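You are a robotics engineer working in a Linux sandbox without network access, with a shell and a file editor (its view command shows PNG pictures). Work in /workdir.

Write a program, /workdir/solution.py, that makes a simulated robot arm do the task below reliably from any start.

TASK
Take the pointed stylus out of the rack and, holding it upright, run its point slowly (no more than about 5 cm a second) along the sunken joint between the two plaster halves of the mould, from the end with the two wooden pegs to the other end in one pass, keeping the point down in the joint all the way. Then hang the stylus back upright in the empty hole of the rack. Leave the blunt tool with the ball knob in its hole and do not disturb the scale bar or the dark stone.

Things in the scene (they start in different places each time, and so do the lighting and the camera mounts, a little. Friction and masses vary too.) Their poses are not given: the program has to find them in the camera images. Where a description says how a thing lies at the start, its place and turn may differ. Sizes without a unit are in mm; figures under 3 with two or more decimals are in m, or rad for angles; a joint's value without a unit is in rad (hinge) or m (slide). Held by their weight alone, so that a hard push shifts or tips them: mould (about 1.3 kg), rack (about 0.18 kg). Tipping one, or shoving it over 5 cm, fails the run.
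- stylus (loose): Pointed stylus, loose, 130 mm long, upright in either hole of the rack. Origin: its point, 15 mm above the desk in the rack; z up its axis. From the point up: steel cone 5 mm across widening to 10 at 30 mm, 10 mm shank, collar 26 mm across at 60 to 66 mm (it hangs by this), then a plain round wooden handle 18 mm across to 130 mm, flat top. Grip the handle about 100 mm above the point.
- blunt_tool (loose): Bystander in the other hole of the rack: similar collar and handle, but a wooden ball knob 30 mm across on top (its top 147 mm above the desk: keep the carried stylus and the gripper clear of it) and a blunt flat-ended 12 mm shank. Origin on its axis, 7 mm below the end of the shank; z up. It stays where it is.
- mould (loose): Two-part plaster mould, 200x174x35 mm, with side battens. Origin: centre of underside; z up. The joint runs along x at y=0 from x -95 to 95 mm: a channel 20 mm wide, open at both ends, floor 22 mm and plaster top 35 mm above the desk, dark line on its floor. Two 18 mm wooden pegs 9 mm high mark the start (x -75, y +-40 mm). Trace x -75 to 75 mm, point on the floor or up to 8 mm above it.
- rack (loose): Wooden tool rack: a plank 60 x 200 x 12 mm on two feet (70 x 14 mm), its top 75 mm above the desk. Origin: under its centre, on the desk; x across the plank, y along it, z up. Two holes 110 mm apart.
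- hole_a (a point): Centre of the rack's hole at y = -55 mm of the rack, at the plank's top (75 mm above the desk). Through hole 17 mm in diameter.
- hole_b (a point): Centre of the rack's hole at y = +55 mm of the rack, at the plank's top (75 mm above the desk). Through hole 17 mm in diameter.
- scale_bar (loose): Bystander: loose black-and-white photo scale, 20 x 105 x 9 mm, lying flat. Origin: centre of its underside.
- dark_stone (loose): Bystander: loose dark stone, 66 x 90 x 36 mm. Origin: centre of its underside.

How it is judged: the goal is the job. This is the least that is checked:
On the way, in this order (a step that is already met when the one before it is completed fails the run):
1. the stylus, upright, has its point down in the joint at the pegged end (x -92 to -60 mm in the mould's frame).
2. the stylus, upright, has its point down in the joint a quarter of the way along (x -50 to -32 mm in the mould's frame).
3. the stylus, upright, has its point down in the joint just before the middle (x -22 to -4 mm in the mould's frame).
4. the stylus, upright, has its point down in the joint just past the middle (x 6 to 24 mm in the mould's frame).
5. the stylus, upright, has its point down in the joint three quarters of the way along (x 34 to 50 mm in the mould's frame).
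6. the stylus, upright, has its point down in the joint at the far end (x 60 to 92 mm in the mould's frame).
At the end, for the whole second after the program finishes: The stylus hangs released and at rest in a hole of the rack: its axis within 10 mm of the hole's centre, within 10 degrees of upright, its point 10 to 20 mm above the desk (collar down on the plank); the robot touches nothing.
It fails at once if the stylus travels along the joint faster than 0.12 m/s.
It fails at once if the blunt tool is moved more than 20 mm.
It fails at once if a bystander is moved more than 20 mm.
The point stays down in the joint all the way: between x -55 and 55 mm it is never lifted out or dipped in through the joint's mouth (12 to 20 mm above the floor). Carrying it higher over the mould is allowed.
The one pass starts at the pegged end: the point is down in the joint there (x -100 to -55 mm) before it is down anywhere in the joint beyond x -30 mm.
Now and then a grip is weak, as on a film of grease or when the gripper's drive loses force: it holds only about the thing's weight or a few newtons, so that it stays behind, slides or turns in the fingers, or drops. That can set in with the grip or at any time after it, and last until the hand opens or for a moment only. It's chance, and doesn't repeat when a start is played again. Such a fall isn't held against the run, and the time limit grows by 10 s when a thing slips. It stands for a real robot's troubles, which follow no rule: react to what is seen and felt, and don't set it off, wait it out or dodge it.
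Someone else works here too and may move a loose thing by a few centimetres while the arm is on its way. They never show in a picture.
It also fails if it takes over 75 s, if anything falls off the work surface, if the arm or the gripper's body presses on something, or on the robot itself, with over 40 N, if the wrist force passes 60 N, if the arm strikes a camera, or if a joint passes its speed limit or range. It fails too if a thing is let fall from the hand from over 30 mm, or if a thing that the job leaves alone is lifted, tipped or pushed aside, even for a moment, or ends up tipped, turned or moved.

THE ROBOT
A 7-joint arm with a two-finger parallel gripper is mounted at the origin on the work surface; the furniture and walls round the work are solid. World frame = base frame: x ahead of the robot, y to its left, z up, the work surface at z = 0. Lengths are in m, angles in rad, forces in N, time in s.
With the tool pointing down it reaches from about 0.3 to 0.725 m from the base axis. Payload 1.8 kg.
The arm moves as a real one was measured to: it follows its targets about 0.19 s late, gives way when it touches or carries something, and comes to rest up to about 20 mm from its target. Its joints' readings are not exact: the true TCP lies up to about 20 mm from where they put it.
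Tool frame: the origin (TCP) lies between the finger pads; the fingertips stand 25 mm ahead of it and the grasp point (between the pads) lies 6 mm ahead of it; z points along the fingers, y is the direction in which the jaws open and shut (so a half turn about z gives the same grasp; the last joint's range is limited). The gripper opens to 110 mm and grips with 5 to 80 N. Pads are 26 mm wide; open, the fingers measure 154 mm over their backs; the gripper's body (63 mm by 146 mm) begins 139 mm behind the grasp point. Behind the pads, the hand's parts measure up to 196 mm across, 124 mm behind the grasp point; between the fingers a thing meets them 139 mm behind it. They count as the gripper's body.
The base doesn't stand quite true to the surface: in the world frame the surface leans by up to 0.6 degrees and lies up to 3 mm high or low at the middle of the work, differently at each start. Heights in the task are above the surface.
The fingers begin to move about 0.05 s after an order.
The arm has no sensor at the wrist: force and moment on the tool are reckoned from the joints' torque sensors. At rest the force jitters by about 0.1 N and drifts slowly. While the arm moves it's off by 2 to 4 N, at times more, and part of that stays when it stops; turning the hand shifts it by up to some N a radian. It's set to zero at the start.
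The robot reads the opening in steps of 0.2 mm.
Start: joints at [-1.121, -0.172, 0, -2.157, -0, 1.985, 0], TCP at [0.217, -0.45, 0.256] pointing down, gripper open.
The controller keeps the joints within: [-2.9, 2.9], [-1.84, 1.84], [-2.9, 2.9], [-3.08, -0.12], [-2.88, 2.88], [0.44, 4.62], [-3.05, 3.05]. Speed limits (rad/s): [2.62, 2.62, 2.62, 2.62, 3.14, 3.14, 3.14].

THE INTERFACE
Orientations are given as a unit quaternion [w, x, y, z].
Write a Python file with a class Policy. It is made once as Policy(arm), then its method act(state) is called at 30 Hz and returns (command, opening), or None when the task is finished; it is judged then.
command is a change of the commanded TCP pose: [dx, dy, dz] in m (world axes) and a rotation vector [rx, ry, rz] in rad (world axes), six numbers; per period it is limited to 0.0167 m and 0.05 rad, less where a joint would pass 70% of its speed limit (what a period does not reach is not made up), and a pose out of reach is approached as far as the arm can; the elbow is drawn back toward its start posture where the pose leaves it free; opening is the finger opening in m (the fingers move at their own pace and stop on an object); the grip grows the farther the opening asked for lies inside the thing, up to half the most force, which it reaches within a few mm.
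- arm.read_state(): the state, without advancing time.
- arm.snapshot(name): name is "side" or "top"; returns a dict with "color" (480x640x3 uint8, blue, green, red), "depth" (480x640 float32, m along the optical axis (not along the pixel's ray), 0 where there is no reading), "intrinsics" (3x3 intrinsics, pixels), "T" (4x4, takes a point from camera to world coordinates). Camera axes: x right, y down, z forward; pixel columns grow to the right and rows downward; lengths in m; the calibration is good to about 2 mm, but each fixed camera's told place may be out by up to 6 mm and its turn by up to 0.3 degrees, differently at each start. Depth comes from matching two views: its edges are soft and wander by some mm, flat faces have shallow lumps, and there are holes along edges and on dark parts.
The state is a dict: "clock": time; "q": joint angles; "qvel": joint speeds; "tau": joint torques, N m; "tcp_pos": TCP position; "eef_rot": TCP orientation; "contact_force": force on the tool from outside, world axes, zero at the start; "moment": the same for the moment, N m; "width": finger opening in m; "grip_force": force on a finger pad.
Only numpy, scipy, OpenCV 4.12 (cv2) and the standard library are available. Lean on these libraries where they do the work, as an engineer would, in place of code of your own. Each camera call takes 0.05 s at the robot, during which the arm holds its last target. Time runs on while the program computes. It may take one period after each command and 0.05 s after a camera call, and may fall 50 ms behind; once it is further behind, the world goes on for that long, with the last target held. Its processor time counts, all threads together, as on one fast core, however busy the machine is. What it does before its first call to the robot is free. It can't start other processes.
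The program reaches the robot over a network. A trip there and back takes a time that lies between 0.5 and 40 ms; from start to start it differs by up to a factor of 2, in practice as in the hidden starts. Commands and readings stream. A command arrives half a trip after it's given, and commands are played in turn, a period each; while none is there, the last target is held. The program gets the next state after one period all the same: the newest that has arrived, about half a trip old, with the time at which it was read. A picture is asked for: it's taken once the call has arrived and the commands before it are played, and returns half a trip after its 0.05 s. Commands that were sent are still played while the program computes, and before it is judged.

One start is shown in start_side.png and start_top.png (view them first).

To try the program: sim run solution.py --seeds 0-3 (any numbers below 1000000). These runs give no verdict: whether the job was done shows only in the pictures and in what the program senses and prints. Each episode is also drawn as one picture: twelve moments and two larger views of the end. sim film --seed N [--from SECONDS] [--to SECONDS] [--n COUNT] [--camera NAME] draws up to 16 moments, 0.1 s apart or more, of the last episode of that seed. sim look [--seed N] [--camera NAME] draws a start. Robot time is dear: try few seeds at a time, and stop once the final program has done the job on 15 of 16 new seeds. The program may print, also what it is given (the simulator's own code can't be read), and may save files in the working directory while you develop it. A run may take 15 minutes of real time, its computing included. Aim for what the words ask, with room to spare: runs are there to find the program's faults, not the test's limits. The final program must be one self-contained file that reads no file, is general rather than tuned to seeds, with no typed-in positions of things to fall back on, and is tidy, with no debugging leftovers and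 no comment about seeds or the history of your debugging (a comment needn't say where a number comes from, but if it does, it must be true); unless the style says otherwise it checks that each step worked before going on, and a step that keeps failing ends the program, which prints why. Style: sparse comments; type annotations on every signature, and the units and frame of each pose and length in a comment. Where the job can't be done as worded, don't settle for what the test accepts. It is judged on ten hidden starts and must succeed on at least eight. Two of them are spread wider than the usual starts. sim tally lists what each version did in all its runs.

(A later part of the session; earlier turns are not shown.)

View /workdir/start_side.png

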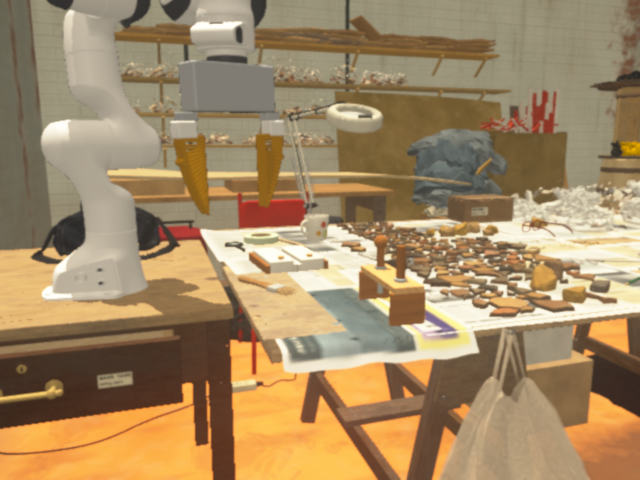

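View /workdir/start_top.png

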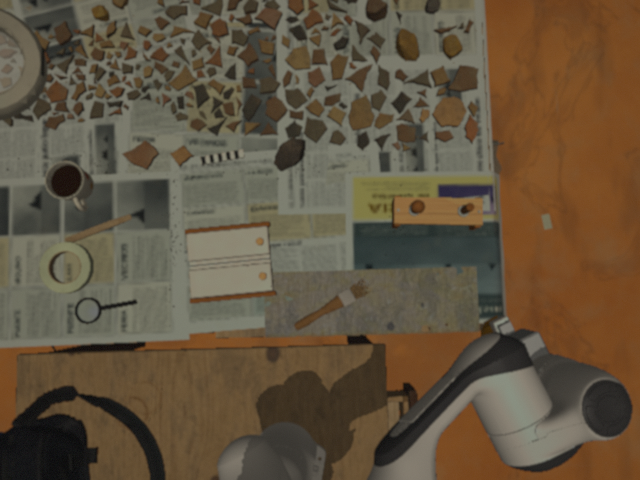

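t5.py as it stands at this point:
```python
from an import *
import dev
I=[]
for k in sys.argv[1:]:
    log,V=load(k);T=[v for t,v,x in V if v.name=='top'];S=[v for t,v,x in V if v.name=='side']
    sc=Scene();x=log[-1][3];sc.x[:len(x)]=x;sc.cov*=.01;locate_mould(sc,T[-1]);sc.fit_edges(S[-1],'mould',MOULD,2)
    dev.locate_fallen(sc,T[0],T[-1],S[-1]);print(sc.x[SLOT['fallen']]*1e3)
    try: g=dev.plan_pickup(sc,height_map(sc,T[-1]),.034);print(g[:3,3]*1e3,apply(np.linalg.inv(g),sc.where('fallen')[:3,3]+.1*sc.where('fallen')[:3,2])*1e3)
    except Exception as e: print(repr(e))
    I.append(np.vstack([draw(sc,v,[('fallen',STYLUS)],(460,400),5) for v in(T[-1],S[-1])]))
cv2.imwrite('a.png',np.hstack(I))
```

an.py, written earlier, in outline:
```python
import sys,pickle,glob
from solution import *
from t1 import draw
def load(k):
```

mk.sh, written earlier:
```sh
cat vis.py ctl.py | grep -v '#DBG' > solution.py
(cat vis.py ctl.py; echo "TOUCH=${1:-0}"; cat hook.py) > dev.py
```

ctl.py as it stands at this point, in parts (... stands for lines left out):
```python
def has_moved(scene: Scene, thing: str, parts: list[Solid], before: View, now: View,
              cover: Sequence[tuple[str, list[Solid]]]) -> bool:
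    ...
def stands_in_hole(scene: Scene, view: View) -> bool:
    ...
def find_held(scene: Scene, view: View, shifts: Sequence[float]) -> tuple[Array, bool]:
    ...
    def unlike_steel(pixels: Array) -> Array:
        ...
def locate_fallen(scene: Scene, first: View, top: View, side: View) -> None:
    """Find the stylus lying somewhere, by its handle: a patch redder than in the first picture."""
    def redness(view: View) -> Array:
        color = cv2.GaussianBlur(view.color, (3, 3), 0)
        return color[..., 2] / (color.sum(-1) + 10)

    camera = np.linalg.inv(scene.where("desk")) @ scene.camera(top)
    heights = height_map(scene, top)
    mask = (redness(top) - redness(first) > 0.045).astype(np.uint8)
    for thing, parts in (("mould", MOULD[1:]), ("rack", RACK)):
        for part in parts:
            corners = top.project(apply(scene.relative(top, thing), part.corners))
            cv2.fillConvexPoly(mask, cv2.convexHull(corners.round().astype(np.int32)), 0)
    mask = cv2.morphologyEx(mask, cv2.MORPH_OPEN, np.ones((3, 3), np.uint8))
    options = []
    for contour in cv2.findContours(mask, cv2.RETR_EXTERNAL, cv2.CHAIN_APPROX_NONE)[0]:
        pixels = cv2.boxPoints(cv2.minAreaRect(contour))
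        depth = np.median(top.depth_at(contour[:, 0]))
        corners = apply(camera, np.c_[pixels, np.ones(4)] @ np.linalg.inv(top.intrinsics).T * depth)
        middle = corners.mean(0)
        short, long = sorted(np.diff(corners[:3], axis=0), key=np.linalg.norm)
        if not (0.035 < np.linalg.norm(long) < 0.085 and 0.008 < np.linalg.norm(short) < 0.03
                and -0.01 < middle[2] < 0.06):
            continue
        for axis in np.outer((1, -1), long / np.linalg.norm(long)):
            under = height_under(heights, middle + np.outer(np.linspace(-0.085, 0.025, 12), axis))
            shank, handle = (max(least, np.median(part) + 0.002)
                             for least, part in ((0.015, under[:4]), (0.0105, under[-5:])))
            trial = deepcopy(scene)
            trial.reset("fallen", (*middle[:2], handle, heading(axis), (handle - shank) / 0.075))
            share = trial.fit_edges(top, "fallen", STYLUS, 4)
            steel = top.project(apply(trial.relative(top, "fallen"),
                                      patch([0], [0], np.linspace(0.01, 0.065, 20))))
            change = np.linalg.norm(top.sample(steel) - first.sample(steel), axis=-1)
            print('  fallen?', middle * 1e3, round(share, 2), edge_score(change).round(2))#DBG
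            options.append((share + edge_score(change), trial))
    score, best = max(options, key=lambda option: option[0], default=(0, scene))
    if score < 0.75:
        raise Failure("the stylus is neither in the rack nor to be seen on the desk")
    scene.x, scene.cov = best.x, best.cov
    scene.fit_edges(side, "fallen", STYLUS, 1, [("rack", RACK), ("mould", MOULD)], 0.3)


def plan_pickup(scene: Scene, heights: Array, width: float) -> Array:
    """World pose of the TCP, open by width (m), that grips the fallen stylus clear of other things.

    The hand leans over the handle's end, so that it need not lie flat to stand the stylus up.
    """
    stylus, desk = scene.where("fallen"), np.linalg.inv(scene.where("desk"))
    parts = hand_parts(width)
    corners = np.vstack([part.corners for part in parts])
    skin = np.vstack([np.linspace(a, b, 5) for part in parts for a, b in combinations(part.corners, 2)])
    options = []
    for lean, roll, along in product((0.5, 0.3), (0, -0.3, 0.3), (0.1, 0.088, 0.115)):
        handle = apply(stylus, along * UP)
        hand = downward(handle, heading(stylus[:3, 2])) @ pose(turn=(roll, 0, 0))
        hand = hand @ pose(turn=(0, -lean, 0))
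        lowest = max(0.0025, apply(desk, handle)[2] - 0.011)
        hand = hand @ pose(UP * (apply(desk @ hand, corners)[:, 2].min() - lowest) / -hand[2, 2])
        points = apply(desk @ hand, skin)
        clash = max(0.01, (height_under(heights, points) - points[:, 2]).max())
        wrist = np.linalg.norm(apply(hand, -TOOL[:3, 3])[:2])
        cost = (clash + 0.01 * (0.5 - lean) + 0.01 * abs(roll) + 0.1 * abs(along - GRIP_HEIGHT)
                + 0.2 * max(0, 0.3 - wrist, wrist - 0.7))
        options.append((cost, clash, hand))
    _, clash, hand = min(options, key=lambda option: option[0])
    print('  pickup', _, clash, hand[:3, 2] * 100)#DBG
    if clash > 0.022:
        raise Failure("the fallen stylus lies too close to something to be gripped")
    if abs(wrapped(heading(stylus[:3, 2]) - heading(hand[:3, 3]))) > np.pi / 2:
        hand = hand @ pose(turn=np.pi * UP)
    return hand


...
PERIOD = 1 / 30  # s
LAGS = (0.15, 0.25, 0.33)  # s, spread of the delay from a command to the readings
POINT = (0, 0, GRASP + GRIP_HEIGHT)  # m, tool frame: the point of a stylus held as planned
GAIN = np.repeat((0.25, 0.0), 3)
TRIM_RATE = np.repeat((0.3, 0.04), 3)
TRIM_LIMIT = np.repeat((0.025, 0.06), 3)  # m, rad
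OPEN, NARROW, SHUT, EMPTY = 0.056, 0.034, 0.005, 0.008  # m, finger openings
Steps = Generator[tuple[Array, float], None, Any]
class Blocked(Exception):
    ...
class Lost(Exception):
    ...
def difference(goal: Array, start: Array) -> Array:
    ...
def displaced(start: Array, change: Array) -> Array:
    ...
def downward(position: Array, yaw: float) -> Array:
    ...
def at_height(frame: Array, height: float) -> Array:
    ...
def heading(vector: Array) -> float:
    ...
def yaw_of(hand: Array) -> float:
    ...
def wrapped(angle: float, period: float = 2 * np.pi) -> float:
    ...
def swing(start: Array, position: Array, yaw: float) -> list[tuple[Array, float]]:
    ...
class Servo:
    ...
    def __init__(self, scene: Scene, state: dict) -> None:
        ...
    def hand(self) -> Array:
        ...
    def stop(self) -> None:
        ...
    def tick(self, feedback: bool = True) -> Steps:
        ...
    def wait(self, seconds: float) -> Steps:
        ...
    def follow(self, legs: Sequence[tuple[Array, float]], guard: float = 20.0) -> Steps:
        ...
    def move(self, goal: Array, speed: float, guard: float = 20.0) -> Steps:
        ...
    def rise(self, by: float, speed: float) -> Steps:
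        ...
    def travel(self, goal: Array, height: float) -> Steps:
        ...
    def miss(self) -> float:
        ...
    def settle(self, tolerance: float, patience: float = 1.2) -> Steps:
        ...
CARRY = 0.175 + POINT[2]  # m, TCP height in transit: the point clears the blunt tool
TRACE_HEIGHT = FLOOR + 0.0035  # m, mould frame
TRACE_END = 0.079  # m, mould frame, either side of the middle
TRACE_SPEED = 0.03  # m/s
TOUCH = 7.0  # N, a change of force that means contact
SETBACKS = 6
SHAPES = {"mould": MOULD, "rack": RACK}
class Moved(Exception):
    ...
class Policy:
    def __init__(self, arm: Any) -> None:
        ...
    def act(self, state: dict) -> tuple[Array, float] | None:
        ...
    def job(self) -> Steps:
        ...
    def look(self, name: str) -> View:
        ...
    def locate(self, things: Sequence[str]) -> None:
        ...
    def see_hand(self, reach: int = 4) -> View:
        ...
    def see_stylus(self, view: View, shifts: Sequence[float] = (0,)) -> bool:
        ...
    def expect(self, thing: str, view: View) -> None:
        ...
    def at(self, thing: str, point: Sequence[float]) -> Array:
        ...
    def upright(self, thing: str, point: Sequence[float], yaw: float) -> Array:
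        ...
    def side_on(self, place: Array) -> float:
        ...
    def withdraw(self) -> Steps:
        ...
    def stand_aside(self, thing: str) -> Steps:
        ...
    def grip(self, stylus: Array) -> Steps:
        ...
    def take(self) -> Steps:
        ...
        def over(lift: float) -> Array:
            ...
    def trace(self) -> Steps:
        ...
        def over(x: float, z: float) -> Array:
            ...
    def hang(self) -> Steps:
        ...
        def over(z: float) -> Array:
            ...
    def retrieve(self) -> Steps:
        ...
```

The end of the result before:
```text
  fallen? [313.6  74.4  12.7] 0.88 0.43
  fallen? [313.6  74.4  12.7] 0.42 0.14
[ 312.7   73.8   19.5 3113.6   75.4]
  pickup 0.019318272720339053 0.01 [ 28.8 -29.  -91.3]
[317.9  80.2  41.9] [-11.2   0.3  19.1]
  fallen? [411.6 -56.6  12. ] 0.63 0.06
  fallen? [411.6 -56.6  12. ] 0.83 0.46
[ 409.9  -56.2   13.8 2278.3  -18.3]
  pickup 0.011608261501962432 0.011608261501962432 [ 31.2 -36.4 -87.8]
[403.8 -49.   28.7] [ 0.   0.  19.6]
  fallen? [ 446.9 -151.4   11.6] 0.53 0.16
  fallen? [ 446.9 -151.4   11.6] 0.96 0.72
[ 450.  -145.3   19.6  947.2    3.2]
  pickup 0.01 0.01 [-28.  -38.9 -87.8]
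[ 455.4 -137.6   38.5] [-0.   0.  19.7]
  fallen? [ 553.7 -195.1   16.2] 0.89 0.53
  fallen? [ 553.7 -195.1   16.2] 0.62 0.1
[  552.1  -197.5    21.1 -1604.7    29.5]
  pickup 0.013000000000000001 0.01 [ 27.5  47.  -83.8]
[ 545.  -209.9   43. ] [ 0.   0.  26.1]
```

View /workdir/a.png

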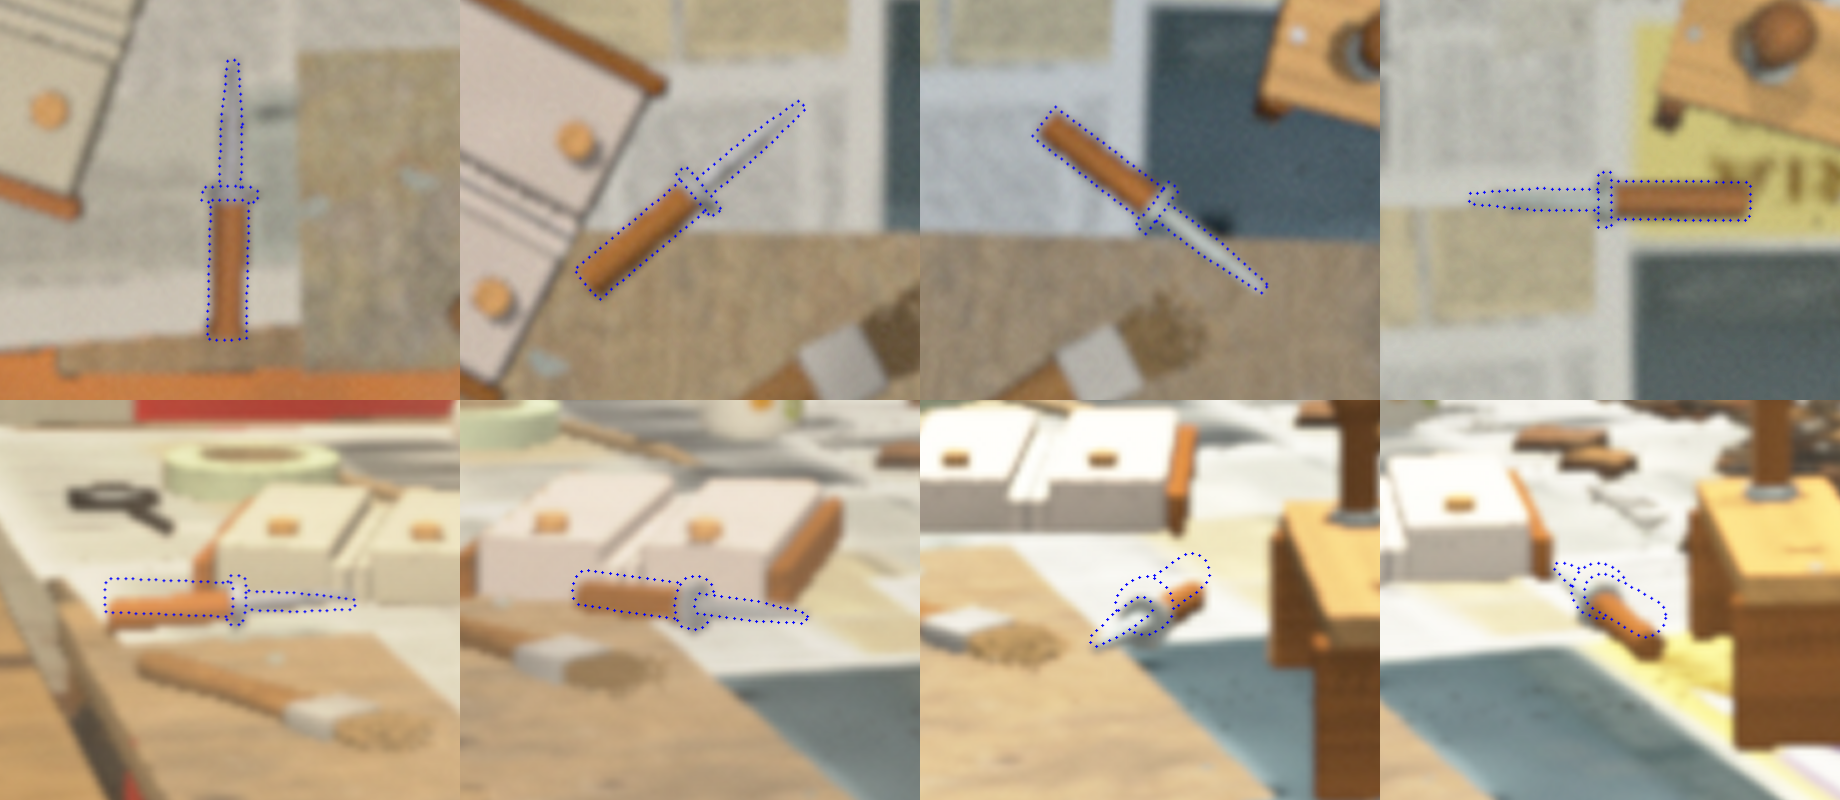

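```bash
cd /workdir; python3 - <<'E'
s=open('ctl.py').read()
s=s.replace('''            shank, handle = (max(least, np.median(part) + 0.002)
                             for least, part in ((0.015, under[:4]), (0.0105, under[-5:])))''','''            shank, handle = (seen if seen > 0.028 else on_desk for seen, on_desk in (
                (np.median(under[:4]), 0.0152), (np.median(under[-5:]) - 0.003, 0.0108)))''')
s=s.replace('''for lean, roll, along in product((0.5, 0.3), (0, -0.3, 0.3), (0.1, 0.088, 0.115)):''','''for lean, aside, along in product((0.5, 0.3), (0, -0.005, 0.005), (0.1, 0.088, 0.115)):''')
s=s.replace('''@ pose(turn=(roll, 0, 0))
        hand = hand @ pose(turn=(0, -lean, 0))
        lowest = max(0.0025,''','''@ pose((0, aside, 0), (0, -lean, 0))
        lowest = max(0.0015,''').replace("0.01 * abs(roll)","0.4 * abs(aside)")
s=s.replace('"fallen", STYLUS, 1, [','"fallen", STYLUS, 2, [')
open('ctl.py','w').write(s)
E
sh mk.sh 'lambda r:(r.uniform(3.6,6),.5,.024)'; python3 t5.py 0.72819 0.46219 0.45996 0.82430;  sim run dev.py --seeds 10-13
```

```text
  fallen? [313.6  74.4  12.7] 0.88 0.43
  fallen? [313.6  74.4  12.7] 0.44 0.14
[ 313.    74.7   11.2 3100.5  -50.9]
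  pickup 0.025714968339202462 0.01 [ 29.5  -1.2 -95.5]
[319.6  74.3  31.2] [-11.6   0.   15.3]
  fallen? [411.6 -56.6  12. ] 0.62 0.06
  fallen? [411.6 -56.6  12. ] 0.8 0.46
[ 410.2  -56.2   10.  2274.9  -69.9]
  pickup 0.012 0.01 [ 31.  -36.5 -87.8]
[399.4 -51.2  27.5] [ 0.  -5.  22.5]
  fallen? [ 446.9 -151.4   11.6] 0.54 0.17
  fallen? [ 446.9 -151.4   11.6] 0.98 0.72
[ 450.2 -146.3    9.6  940.   -78.7]
  pickup 0.01 0.01 [-28.3 -38.7 -87.8]
[ 456.7 -137.3   31.4] [-0. -0. 23.]
  fallen? [ 553.7 -195.1   16.2] 0.86 0.53
  fallen? [ 553.7 -195.1   16.2] 0.7 0.05
[  553.4  -197.6    10.1 -1600.4   -41.8]
  pickup 0.034812259416182816 0.029612259416182812 [  0.9  29.5 -95.5]
Failure('the fallen stylus lies too close to something to be gripped')
seed 10: ran (19.37 s, 1.09 s of it while the program computed)
  peaks (forces smoothed over 0.04 s; joint_speed as a share of its limit): {'wrist_N': 2.71, 'joint_speed': 0.28}
  printed:
      located rack 0.92 [ 557.3 -182.6 6136.2]
      located mould 0.9 [ 455.2  211.1 1222.7]
    0.7 take
      stay rack 0.94
      stay rack 0.93
    FAULT (5.021519378205254, 0.5, 0.024)
       held 0.0152 [ -0.6   0.   -1.    0.  -13.7] 0 0.0 0.001 0.22 0.22
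    10.4 trace
      stay mould 0.87
       held 0.0122 [ -0.5  -0.   -0.9   0.  -12.9] 0 -0.38 0.0469 0.02 0.00
    13.7 s, trace: the stylus left the fingers.
    13.7 retrieve
      located rack 0.92 [ 554.9 -181.7 6138.8]
      located mould 0.9 [ 454.1  209.3 1223.2]
    Stopped: the stylus is neither in the rack nor to be seen on the desk.
    joints [ 5.4  3.9  6.  -9.4 20.9  2.1 24.3]
    key 0.72819
seed 11: stopped at 75.00 s: out of time (75.0 s, 1.94 s of it while the program computed)
  peaks (forces smoothed over 0.04 s; joint_speed as a share of its limit): {'wrist_N': 4.37, 'joint_speed': 0.52}
  printed:
      located rack 0.83 [ 568.  -285.7 2916.7]
      located mould 0.85 [ 450.4   57.4 1100.5]
    0.8 take
      stay rack 1.0
      stay rack 1.0
    FAULT (4.273645980136351, 0.5, 0.024)
       held 0.0152 [-0.3  0.  -1.6  0.   2.7] 0 0.02 0.0016 0.15 0.15
    10.4 trace
    12.9 s, trace: the stylus left the fingers.
    12.9 retrieve
      located rack 0.84 [ 574.8 -284.8 2920. ]
      located mould 0.85 [ 452.8   55.6 1101.3]
      fallen? [366.5 -65.4   8.6] 0.55 0.06
      fallen? [366.5 -65.4   8.6] 0.84 0.48
      pickup 0.015206803873917376 0.01 [ 25.  -15.7 -95.5]
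       held 0.0148 [ -13.8    0.   -10.2    0.  1338.9] 0.0 0.0 -0.0018 0.08 0.08
    28.5 hang
      stay rack 1.0
       held 0.0148 [ -12.5   -0.   -11.8    0.  1345.3] 0 -0.08 0.0038 0.16 0.12
    42.8 take
      stay rack 0.68
      stay rack 0.68
       held 0.0152 [-1.   0.  -0.7  0.  -2.5] 0 0.06 0.0027 0.15 0.14
    51.3 trace
      stay mould 0.96
       held 0.0152 [-0.2 -0.1 -0.6  0.4  5.7] 0 0.04 0.0006 0.16 0.16
      stay mould 0.96
      stay mould 0.96
      located rack 0.83 [ 574.5 -287.  2917.6]
    66.3 hang
      stay rack 1.0
       held 0.0152 [ 0.8 -0.1 -0.6  0.4 13.7] 0 0.04 0.0006 0.17 0.17
seed 12: stopped at 85.00 s: out of time (85.0 s, 1.55 s of it while the program computed)
  peaks (forces smoothed over 0.04 s; joint_speed as a share of its limit): {'wrist_N': 2.98, 'joint_speed': 0.5}
  printed:
      located rack 0.85 [ 484.8 -322.5 2911.9]
      located mould 0.93 [ 458.4  153.5 1245.7]
    0.6 take
      stay rack 0.96
      stay rack 0.95
    FAULT (3.8858406414777336, 0.5, 0.024)
       held 0.0152 [-1.1  0.  -1.2  0.  -5.9] 0 0.0 0.0012 0.25 0.25
    9.7 trace
    11.8 s, trace: the stylus left the fingers.
    11.8 retrieve
      located rack 0.88 [ 484.6 -324.4 2911.7]
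      located mould 0.94 [ 460.2  153.1 1247.2]
      fallen? [ 476.9 -111.8   12.4] 0.7 0.09
      fallen? [ 476.9 -111.8   12.4] 0.94 0.58
      pickup 0.01 0.01 [ -3.1 -47.8 -87.8]
       held 0.0146 [ -15.7    0.     7.     0.  1143. ] 0.006 -0.06 0.003 0.29 0.29
    28.7 hang
      stay rack 0.99
       held 0.0146 [ -11.    -0.     9.1    0.1 1099.5] 0 -0.02 -0.0011 0.24 0.24
    42.5 take
      stay rack 0.87
      stay rack 0.87
       held 0.013800000000000002 [ -2.    0.   -0.8   0.  -11.1] 0 0.04 0.0068 0.25 0.19
    51.2 s, take: the stylus is held badly.
    51.2 hang
      stay rack 0.97
       held 0.013800000000000002 [-1.7 -0.   6.1 -0.4 27.6] 0 0.0 -0.0021 0.22 0.22
    57.4 take
      stay rack 0.91
      stay rack 0.93
       held 0.014 [-0.7  0.  -1.4  0.  -0.9] 0 0.0 0.0014 0.22 0.22
    65.2 trace
      stay mould 0.91
       held 0.014 [-0.6 -0.  -1.3  0.   0.5] 0 0.02 -0.0007 0.27 0.27
      stay mould 0.91
      stay mould 0.91
      located rack 0.91 [ 485.1 -325.6 2911.3]
    79.5 hang
      stay rack 0.97
       held 0.014 [-0.1 -0.  -1.3  0.1  4.4] 0 0.0 0.0013 0.23 0.23
seed 13: stopped at 85.00 s: out of time (85.0 s, 4.41 s of it while the program computed)
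  peaks (forces smoothed over 0.04 s; joint_speed as a share of its limit): {'wrist_N': 2.54, 'joint_speed': 0.7}; upsets: ['mould was moved 32 mm at 14.2 s']
  printed:
      located rack 0.86 [ 595.7 -285.4 2843.3]
      located mould 0.94 [ 527.6   93.3 1328.2]
    0.9 take
      stay rack 0.96
      stay rack 0.98
    FAULT (3.657491357079745, 0.5, 0.024)
       held 0.013800000000000002 [ 0.2  0.  -1.5  0.  -3.3] 0 -0.02 0.0055 0.27 0.26
    10.4 trace
    12.2 s, trace: the stylus left the fingers.
    12.2 retrieve
      located rack 0.84 [ 594.3 -286.  2835.7]
      located mould 0.95 [ 508.5   64.5 1330. ]
      fallen? [ 482.  -168.1   15.5] 0.6 0.07
      fallen? [ 482.  -168.1   15.5] 0.95 0.63
      pickup 0.01 0.01 [ 41.9 -23.3 -87.8]
    22.6 s, retrieve: the arm is held up.
    22.6 retrieve
      located rack 0.85 [ 594.4 -286.7 2835.8]
      located rack 0.85 [ 594.4 -286.7 2837.4]
      located mould 0.95 [ 508.4   64.3 1329.9]
      fallen? [ 482.  -168.4   16.3] 0.56 0.05
      fallen? [ 482.  -168.4   16.3] 0.93 0.63
      pickup 0.01 0.01 [ 41.9 -23.2 -87.8]
    37.3 s, retrieve: the arm is held up.
    37.3 retrieve
      located rack 0.85 [ 594.6 -286.9 2836.9]
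      located rack 0.86 [ 594.5 -287.1 2837. ]
      located mould 0.95 [ 508.4   64.2 1330.1]
      fallen? [ 482.1 -168.7   15.5] 0.58 0.06
      fallen? [ 482.1 -168.7   15.5] 0.95 0.63
      pickup 0.010813830185601662 0.010813830185601662 [ 41.9 -23.2 -87.8]
    51.9 s, retrieve: the arm is held up.
    51.9 retrieve
      located rack 0.86 [ 594.6 -287.2 2836.7]
      located rack 0.84 [ 594.6 -287.2 2836.8]
      located mould 0.96 [ 508.5   64.1 1330.5]
      fallen? [ 482.  -168.7   17.4] 0.59 0.05
      fallen? [ 482.  -168.7   17.4] 0.95 0.63
      pickup 0.01 0.01 [ 41.9 -23.2 -87.8]
    66.2 s, retrieve: the arm is held up.
    66.2 retrieve
      located rack 0.85 [ 594.6 -287.4 2836.4]
      located rack 0.84 [ 594.7 -287.4 2836.9]
      located mould 0.93 [ 508.5   64.1 1330.7]
      fallen? [ 481.8 -168.8   19.7] 0.62 0.05
      fallen? [ 481.8 -168.8   19.7] 0.94 0.63
      pickup 0.012517173610921969 0.012517173610921969 [ 41.9 -23.3 -87.8]
    80.8 s, retrieve: the arm is held up.
    80.8 retrieve
seed 10 drawn, picture: /workdir/pics/film_37_10.png
seed 11 drawn, picture: /workdir/pics/film_37_11.png
seed 12 drawn, picture: /workdir/pics/film_37_12.png
seed 13 drawn, picture: /workdir/pics/film_37_13.png
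4 run
```

```bash
cd /workdir; sim film --seed 11 --from 13 --to 43 --n 16; sim film --seed 13 --from 17 --to 24 --n 8; sim film --seed 10 --from 13 --to 19 --n 4 --camera top; sim tally | tail; ls runs/0.82430 runs/0.45996 | head -3; ls -la runs/0.82430/log.pkl
```

```text
picture: /workdir/pics/part_0_11.png
picture: /workdir/pics/part_1_13.png
picture: /workdir/pics/part_2_10.png
version 2, exp1.py: 1 runs, on seeds 0; peak wrist force 1 N, highest fall 0 mm, largest shift of a thing to be left alone 0 mm
version 3, exp2.py: 2 runs, on seeds 1-2; peak wrist force 1 N, highest fall 0 mm, largest shift of a thing to be left alone 0 mm
version 4, exp2.py: 2 runs, on seeds 1-2; peak wrist force 1 N, highest fall 0 mm, largest shift of a thing to be left alone 0 mm
version 5, dev.py: 2 runs, on seeds 0-1; peak wrist force 12 N, highest fall 0 mm, largest shift of a thing to be left alone 1 mm
version 6, exp3.py: 1 runs, on seeds 3; peak wrist force 2 N, highest fall 0 mm, largest shift of a thing to be left alone 0 mm
version 7, exp3.py: 1 runs, on seeds 3; peak wrist force 2 N, highest fall 0 mm, largest shift of a thing to be left alone 0 mm
version 8, dev.py: 8 runs, on seeds 2-9; peak wrist force 4 N, highest fall 0 mm, largest shift of a thing to be left alone 2 mm
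version 9, dev.py: 4 runs, on seeds 10-13; peak wrist force 3 N, highest fall 366 mm, largest shift of a thing to be left alone 0 mm
version 10, dev.py: 4 runs, on seeds 10-13; peak wrist force 4 N, highest fall 160 mm, largest shift of a thing to be left alone 3 mm
The program as it stands hasn't run.
runs/0.45996:
log.pkl
v000.pkl
-rw-r--r-- 1 agent agent 425004 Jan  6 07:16 runs/0.82430/log.pkl
```

View /workdir/pics/part_0_11.png

View /workdir/pics/part_1_13.png

View /workdir/pics/part_2_10.png

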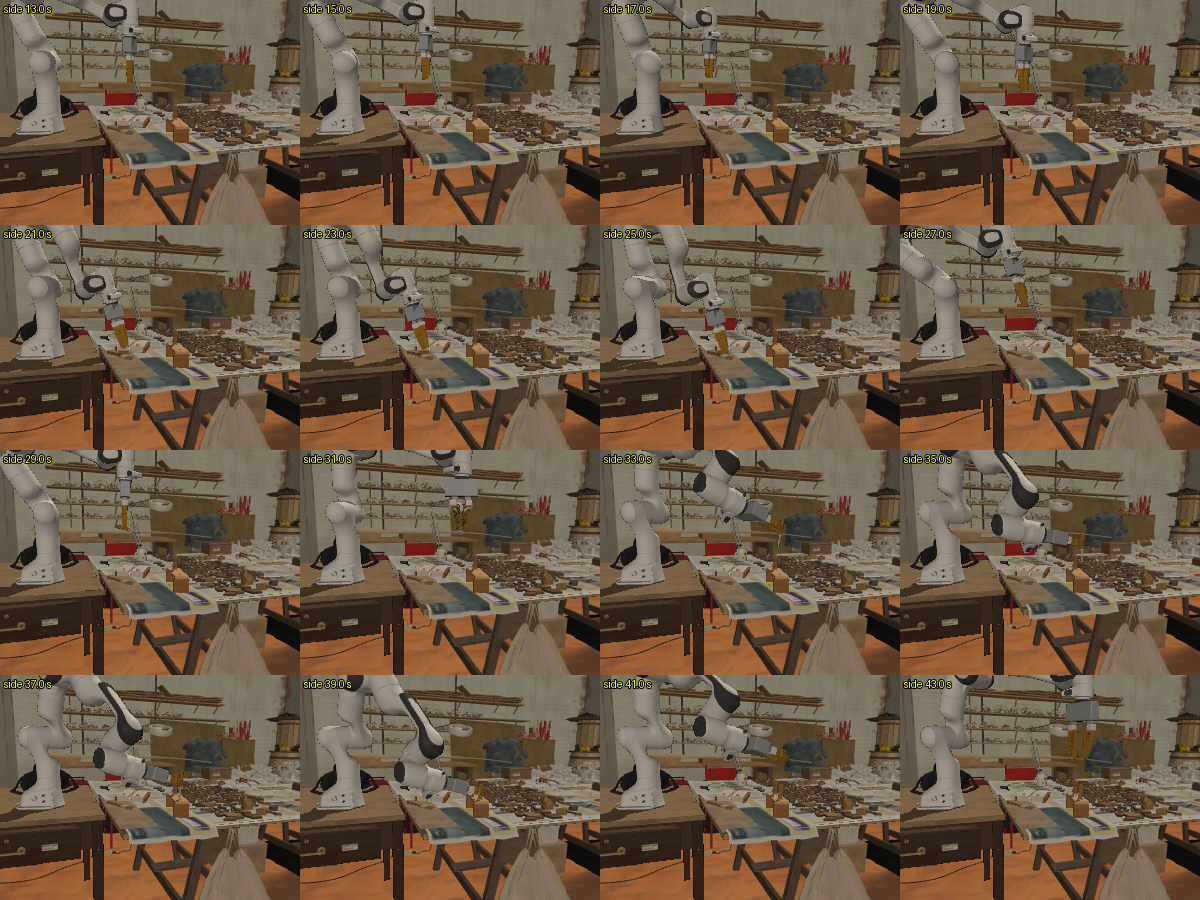

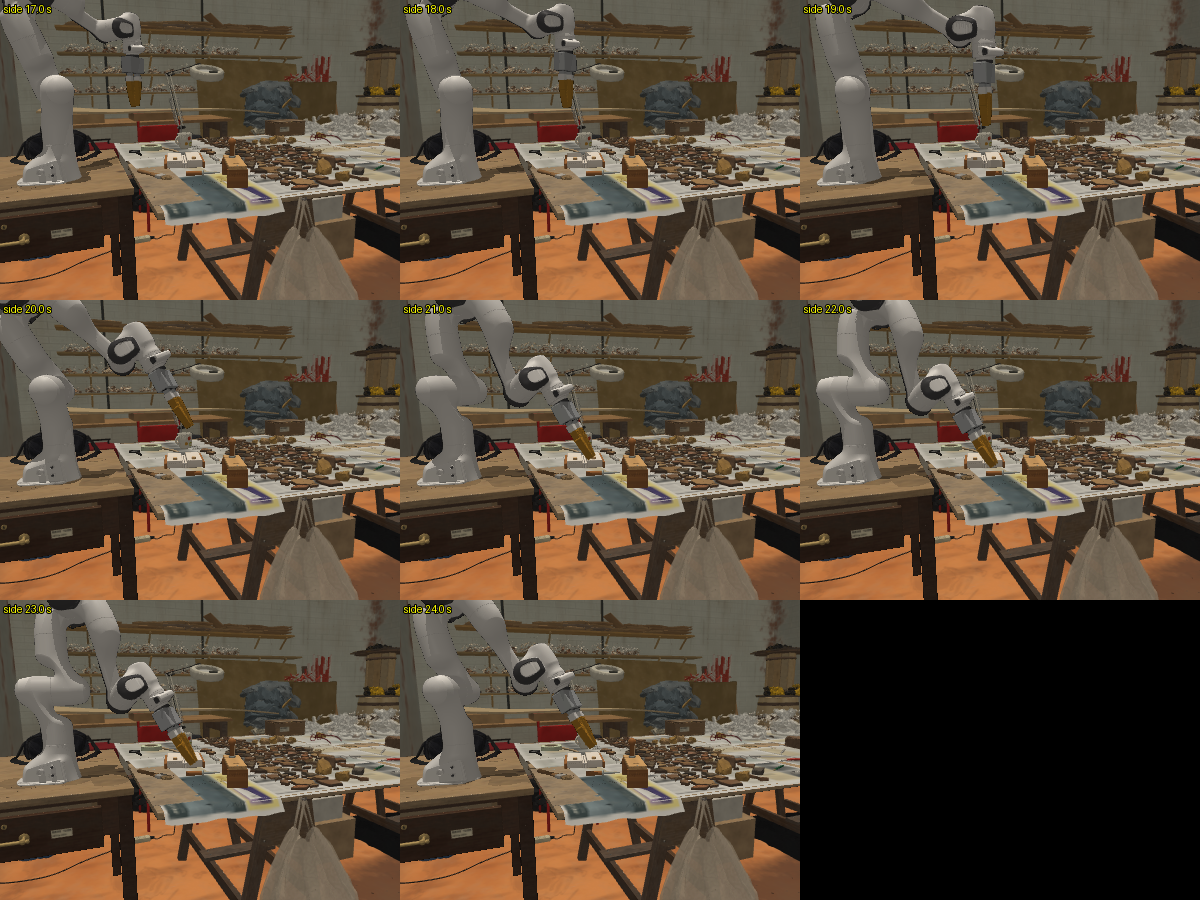

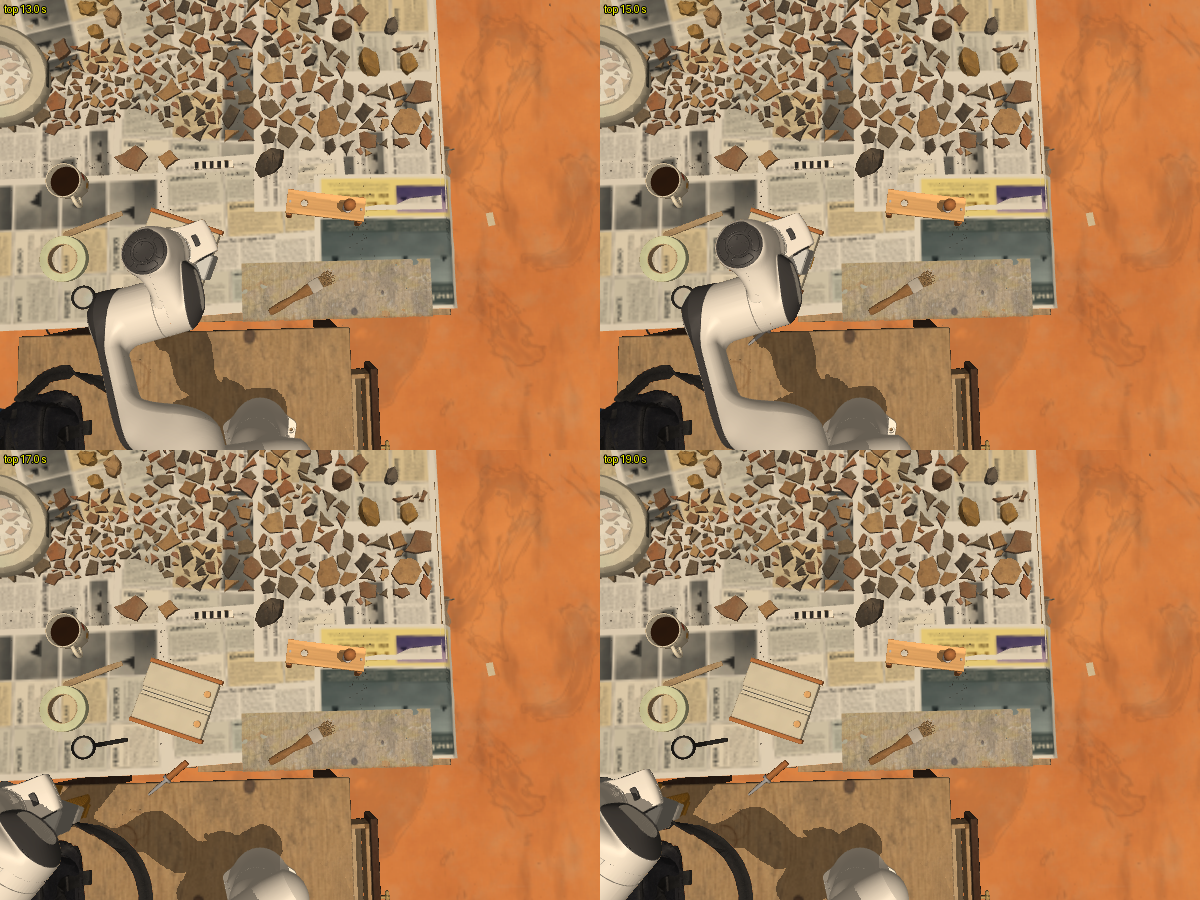

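```bash
cd /workdir; cat > t6.py <<'E'
from an import *
import copy
def prof(sc,view,wa,inn,out,parts):
    points,normals=outline(view,sc.relative(view,'stylus'),parts)
    rel=sc.relative(view,'stylus');ax=np.diff(view.project(apply(rel,[(0,0,0),(0,0,.06)])),axis=0)[0];ax/=np.linalg.norm(ax)
    w=1+wa*(normals@ax)**2
    sl=np.arange(-.018,.047,.001);best=[]
    def un(p):
        g=view.sample(p)-130;d=np.linalg.norm(g-.7*g.mean(-1,keepdims=True),axis=-1);return d/(d+25)
    for tn in(-.04,-.02,0,.02,.04):
        x=sc.x.copy();x[SLOT['stylus'][4]]+=tn
        px=view.project(apply(sc.relative(view,'hand')@sc.held(x),points+patch([0],[0],-sl)[:,None]))
        best.append(np.average(un(px+out*normals)-un(px-inn*normals),1,w))
    b=np.max(best,0);return sl[b.argmax()]*1e3,b.max(),b[abs(sl)>.0045].max()/b.max()
S=[]
for k in '0.74493 0.85425 0.57831 0.61677 0.84290 0.50900 0.68434 0.68916 0.54363 0.57651'.split():
    log,V=load(k)
    for t,v,x in V:
        sc=Scene();sc.x[:len(x)]=x
        if v.name=='side' and v.width<.03 and sc.where('stylus',v.q)[2,3]>.075: S.append((sc,v))
print(len(S))
for wa,inn,out in((0,1,1.3),(3,1,1.3),(6,1,1.3),(3,.7,1),(6,.7,1),(6,.7,1.3),(12,.7,1)):
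    r=np.array([prof(sc,v,wa,inn,out,STYLUS[:2]) for sc,v in S]);print(wa,inn,out,'slide',r[:,0].mean().round(1),r[:,0].std().round(1),r[:,0].min().round(),r[:,0].max().round(),'score %.2f %.2f'%(r[:,1].min(),r[:,1].mean()),'ratio %.2f %.2f'%(r[:,2].mean(),r[:,2].max()))
for parts in (STYLUS[:2],STYLUS):
  o=[]
  for sc,v in S:
    for d in(-.002,.002):
      s=copy.deepcopy(sc);x0=s.x[SLOT['stylus']].copy();s.cov*=1e-4;s.reset('stylus',x0+(0,0,d,0,0),5);s.fit_edges(v,'stylus',parts,0,[('rack',RACK),('hand',hand_parts(.018))],.15);o.append((s.x[SLOT['stylus']]-x0)*1e3)
  o=np.array(o);print(o[::2].mean(0),o[1::2].mean(0),o.std(0),abs(o).max(0))
E
python3 t6.py
```

```text
52
0 1 1.3 slide 1.1 1.1 -2.0 3.0 score 0.12 0.22 ratio 0.79 0.93
3 1 1.3 slide 1.4 1.0 -1.0 3.0 score 0.11 0.21 ratio 0.66 0.89
6 1 1.3 slide 1.4 1.0 -1.0 3.0 score 0.11 0.20 ratio 0.62 0.88
3 0.7 1 slide 1.5 1.2 -1.0 4.0 score 0.09 0.16 ratio 0.67 0.93
6 0.7 1 slide 1.5 1.2 -1.0 4.0 score 0.08 0.16 ratio 0.63 0.92
6 0.7 1.3 slide 1.7 1.3 -1.0 4.0 score 0.09 0.17 ratio 0.68 0.95
12 0.7 1 slide 1.5 1.2 -1.0 4.0 score 0.08 0.16 ratio 0.60 0.92
[-0.2  0.1  0.  -0.9  4.3] [-0.3 -0.   1.3 -0.5  3.4] [ 1.2  0.1  1.2  0.6 10.2] [ 2.4  0.3  4.8  2.7 30.8]
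[-0.1  0.  -0.4 -0.   0.1] [-0.3 -0.   0.6 -0.   1.1] [ 1.1  0.1  0.8  1.  18. ] [ 2.3  0.2  2.4  3.1 49.8]
```

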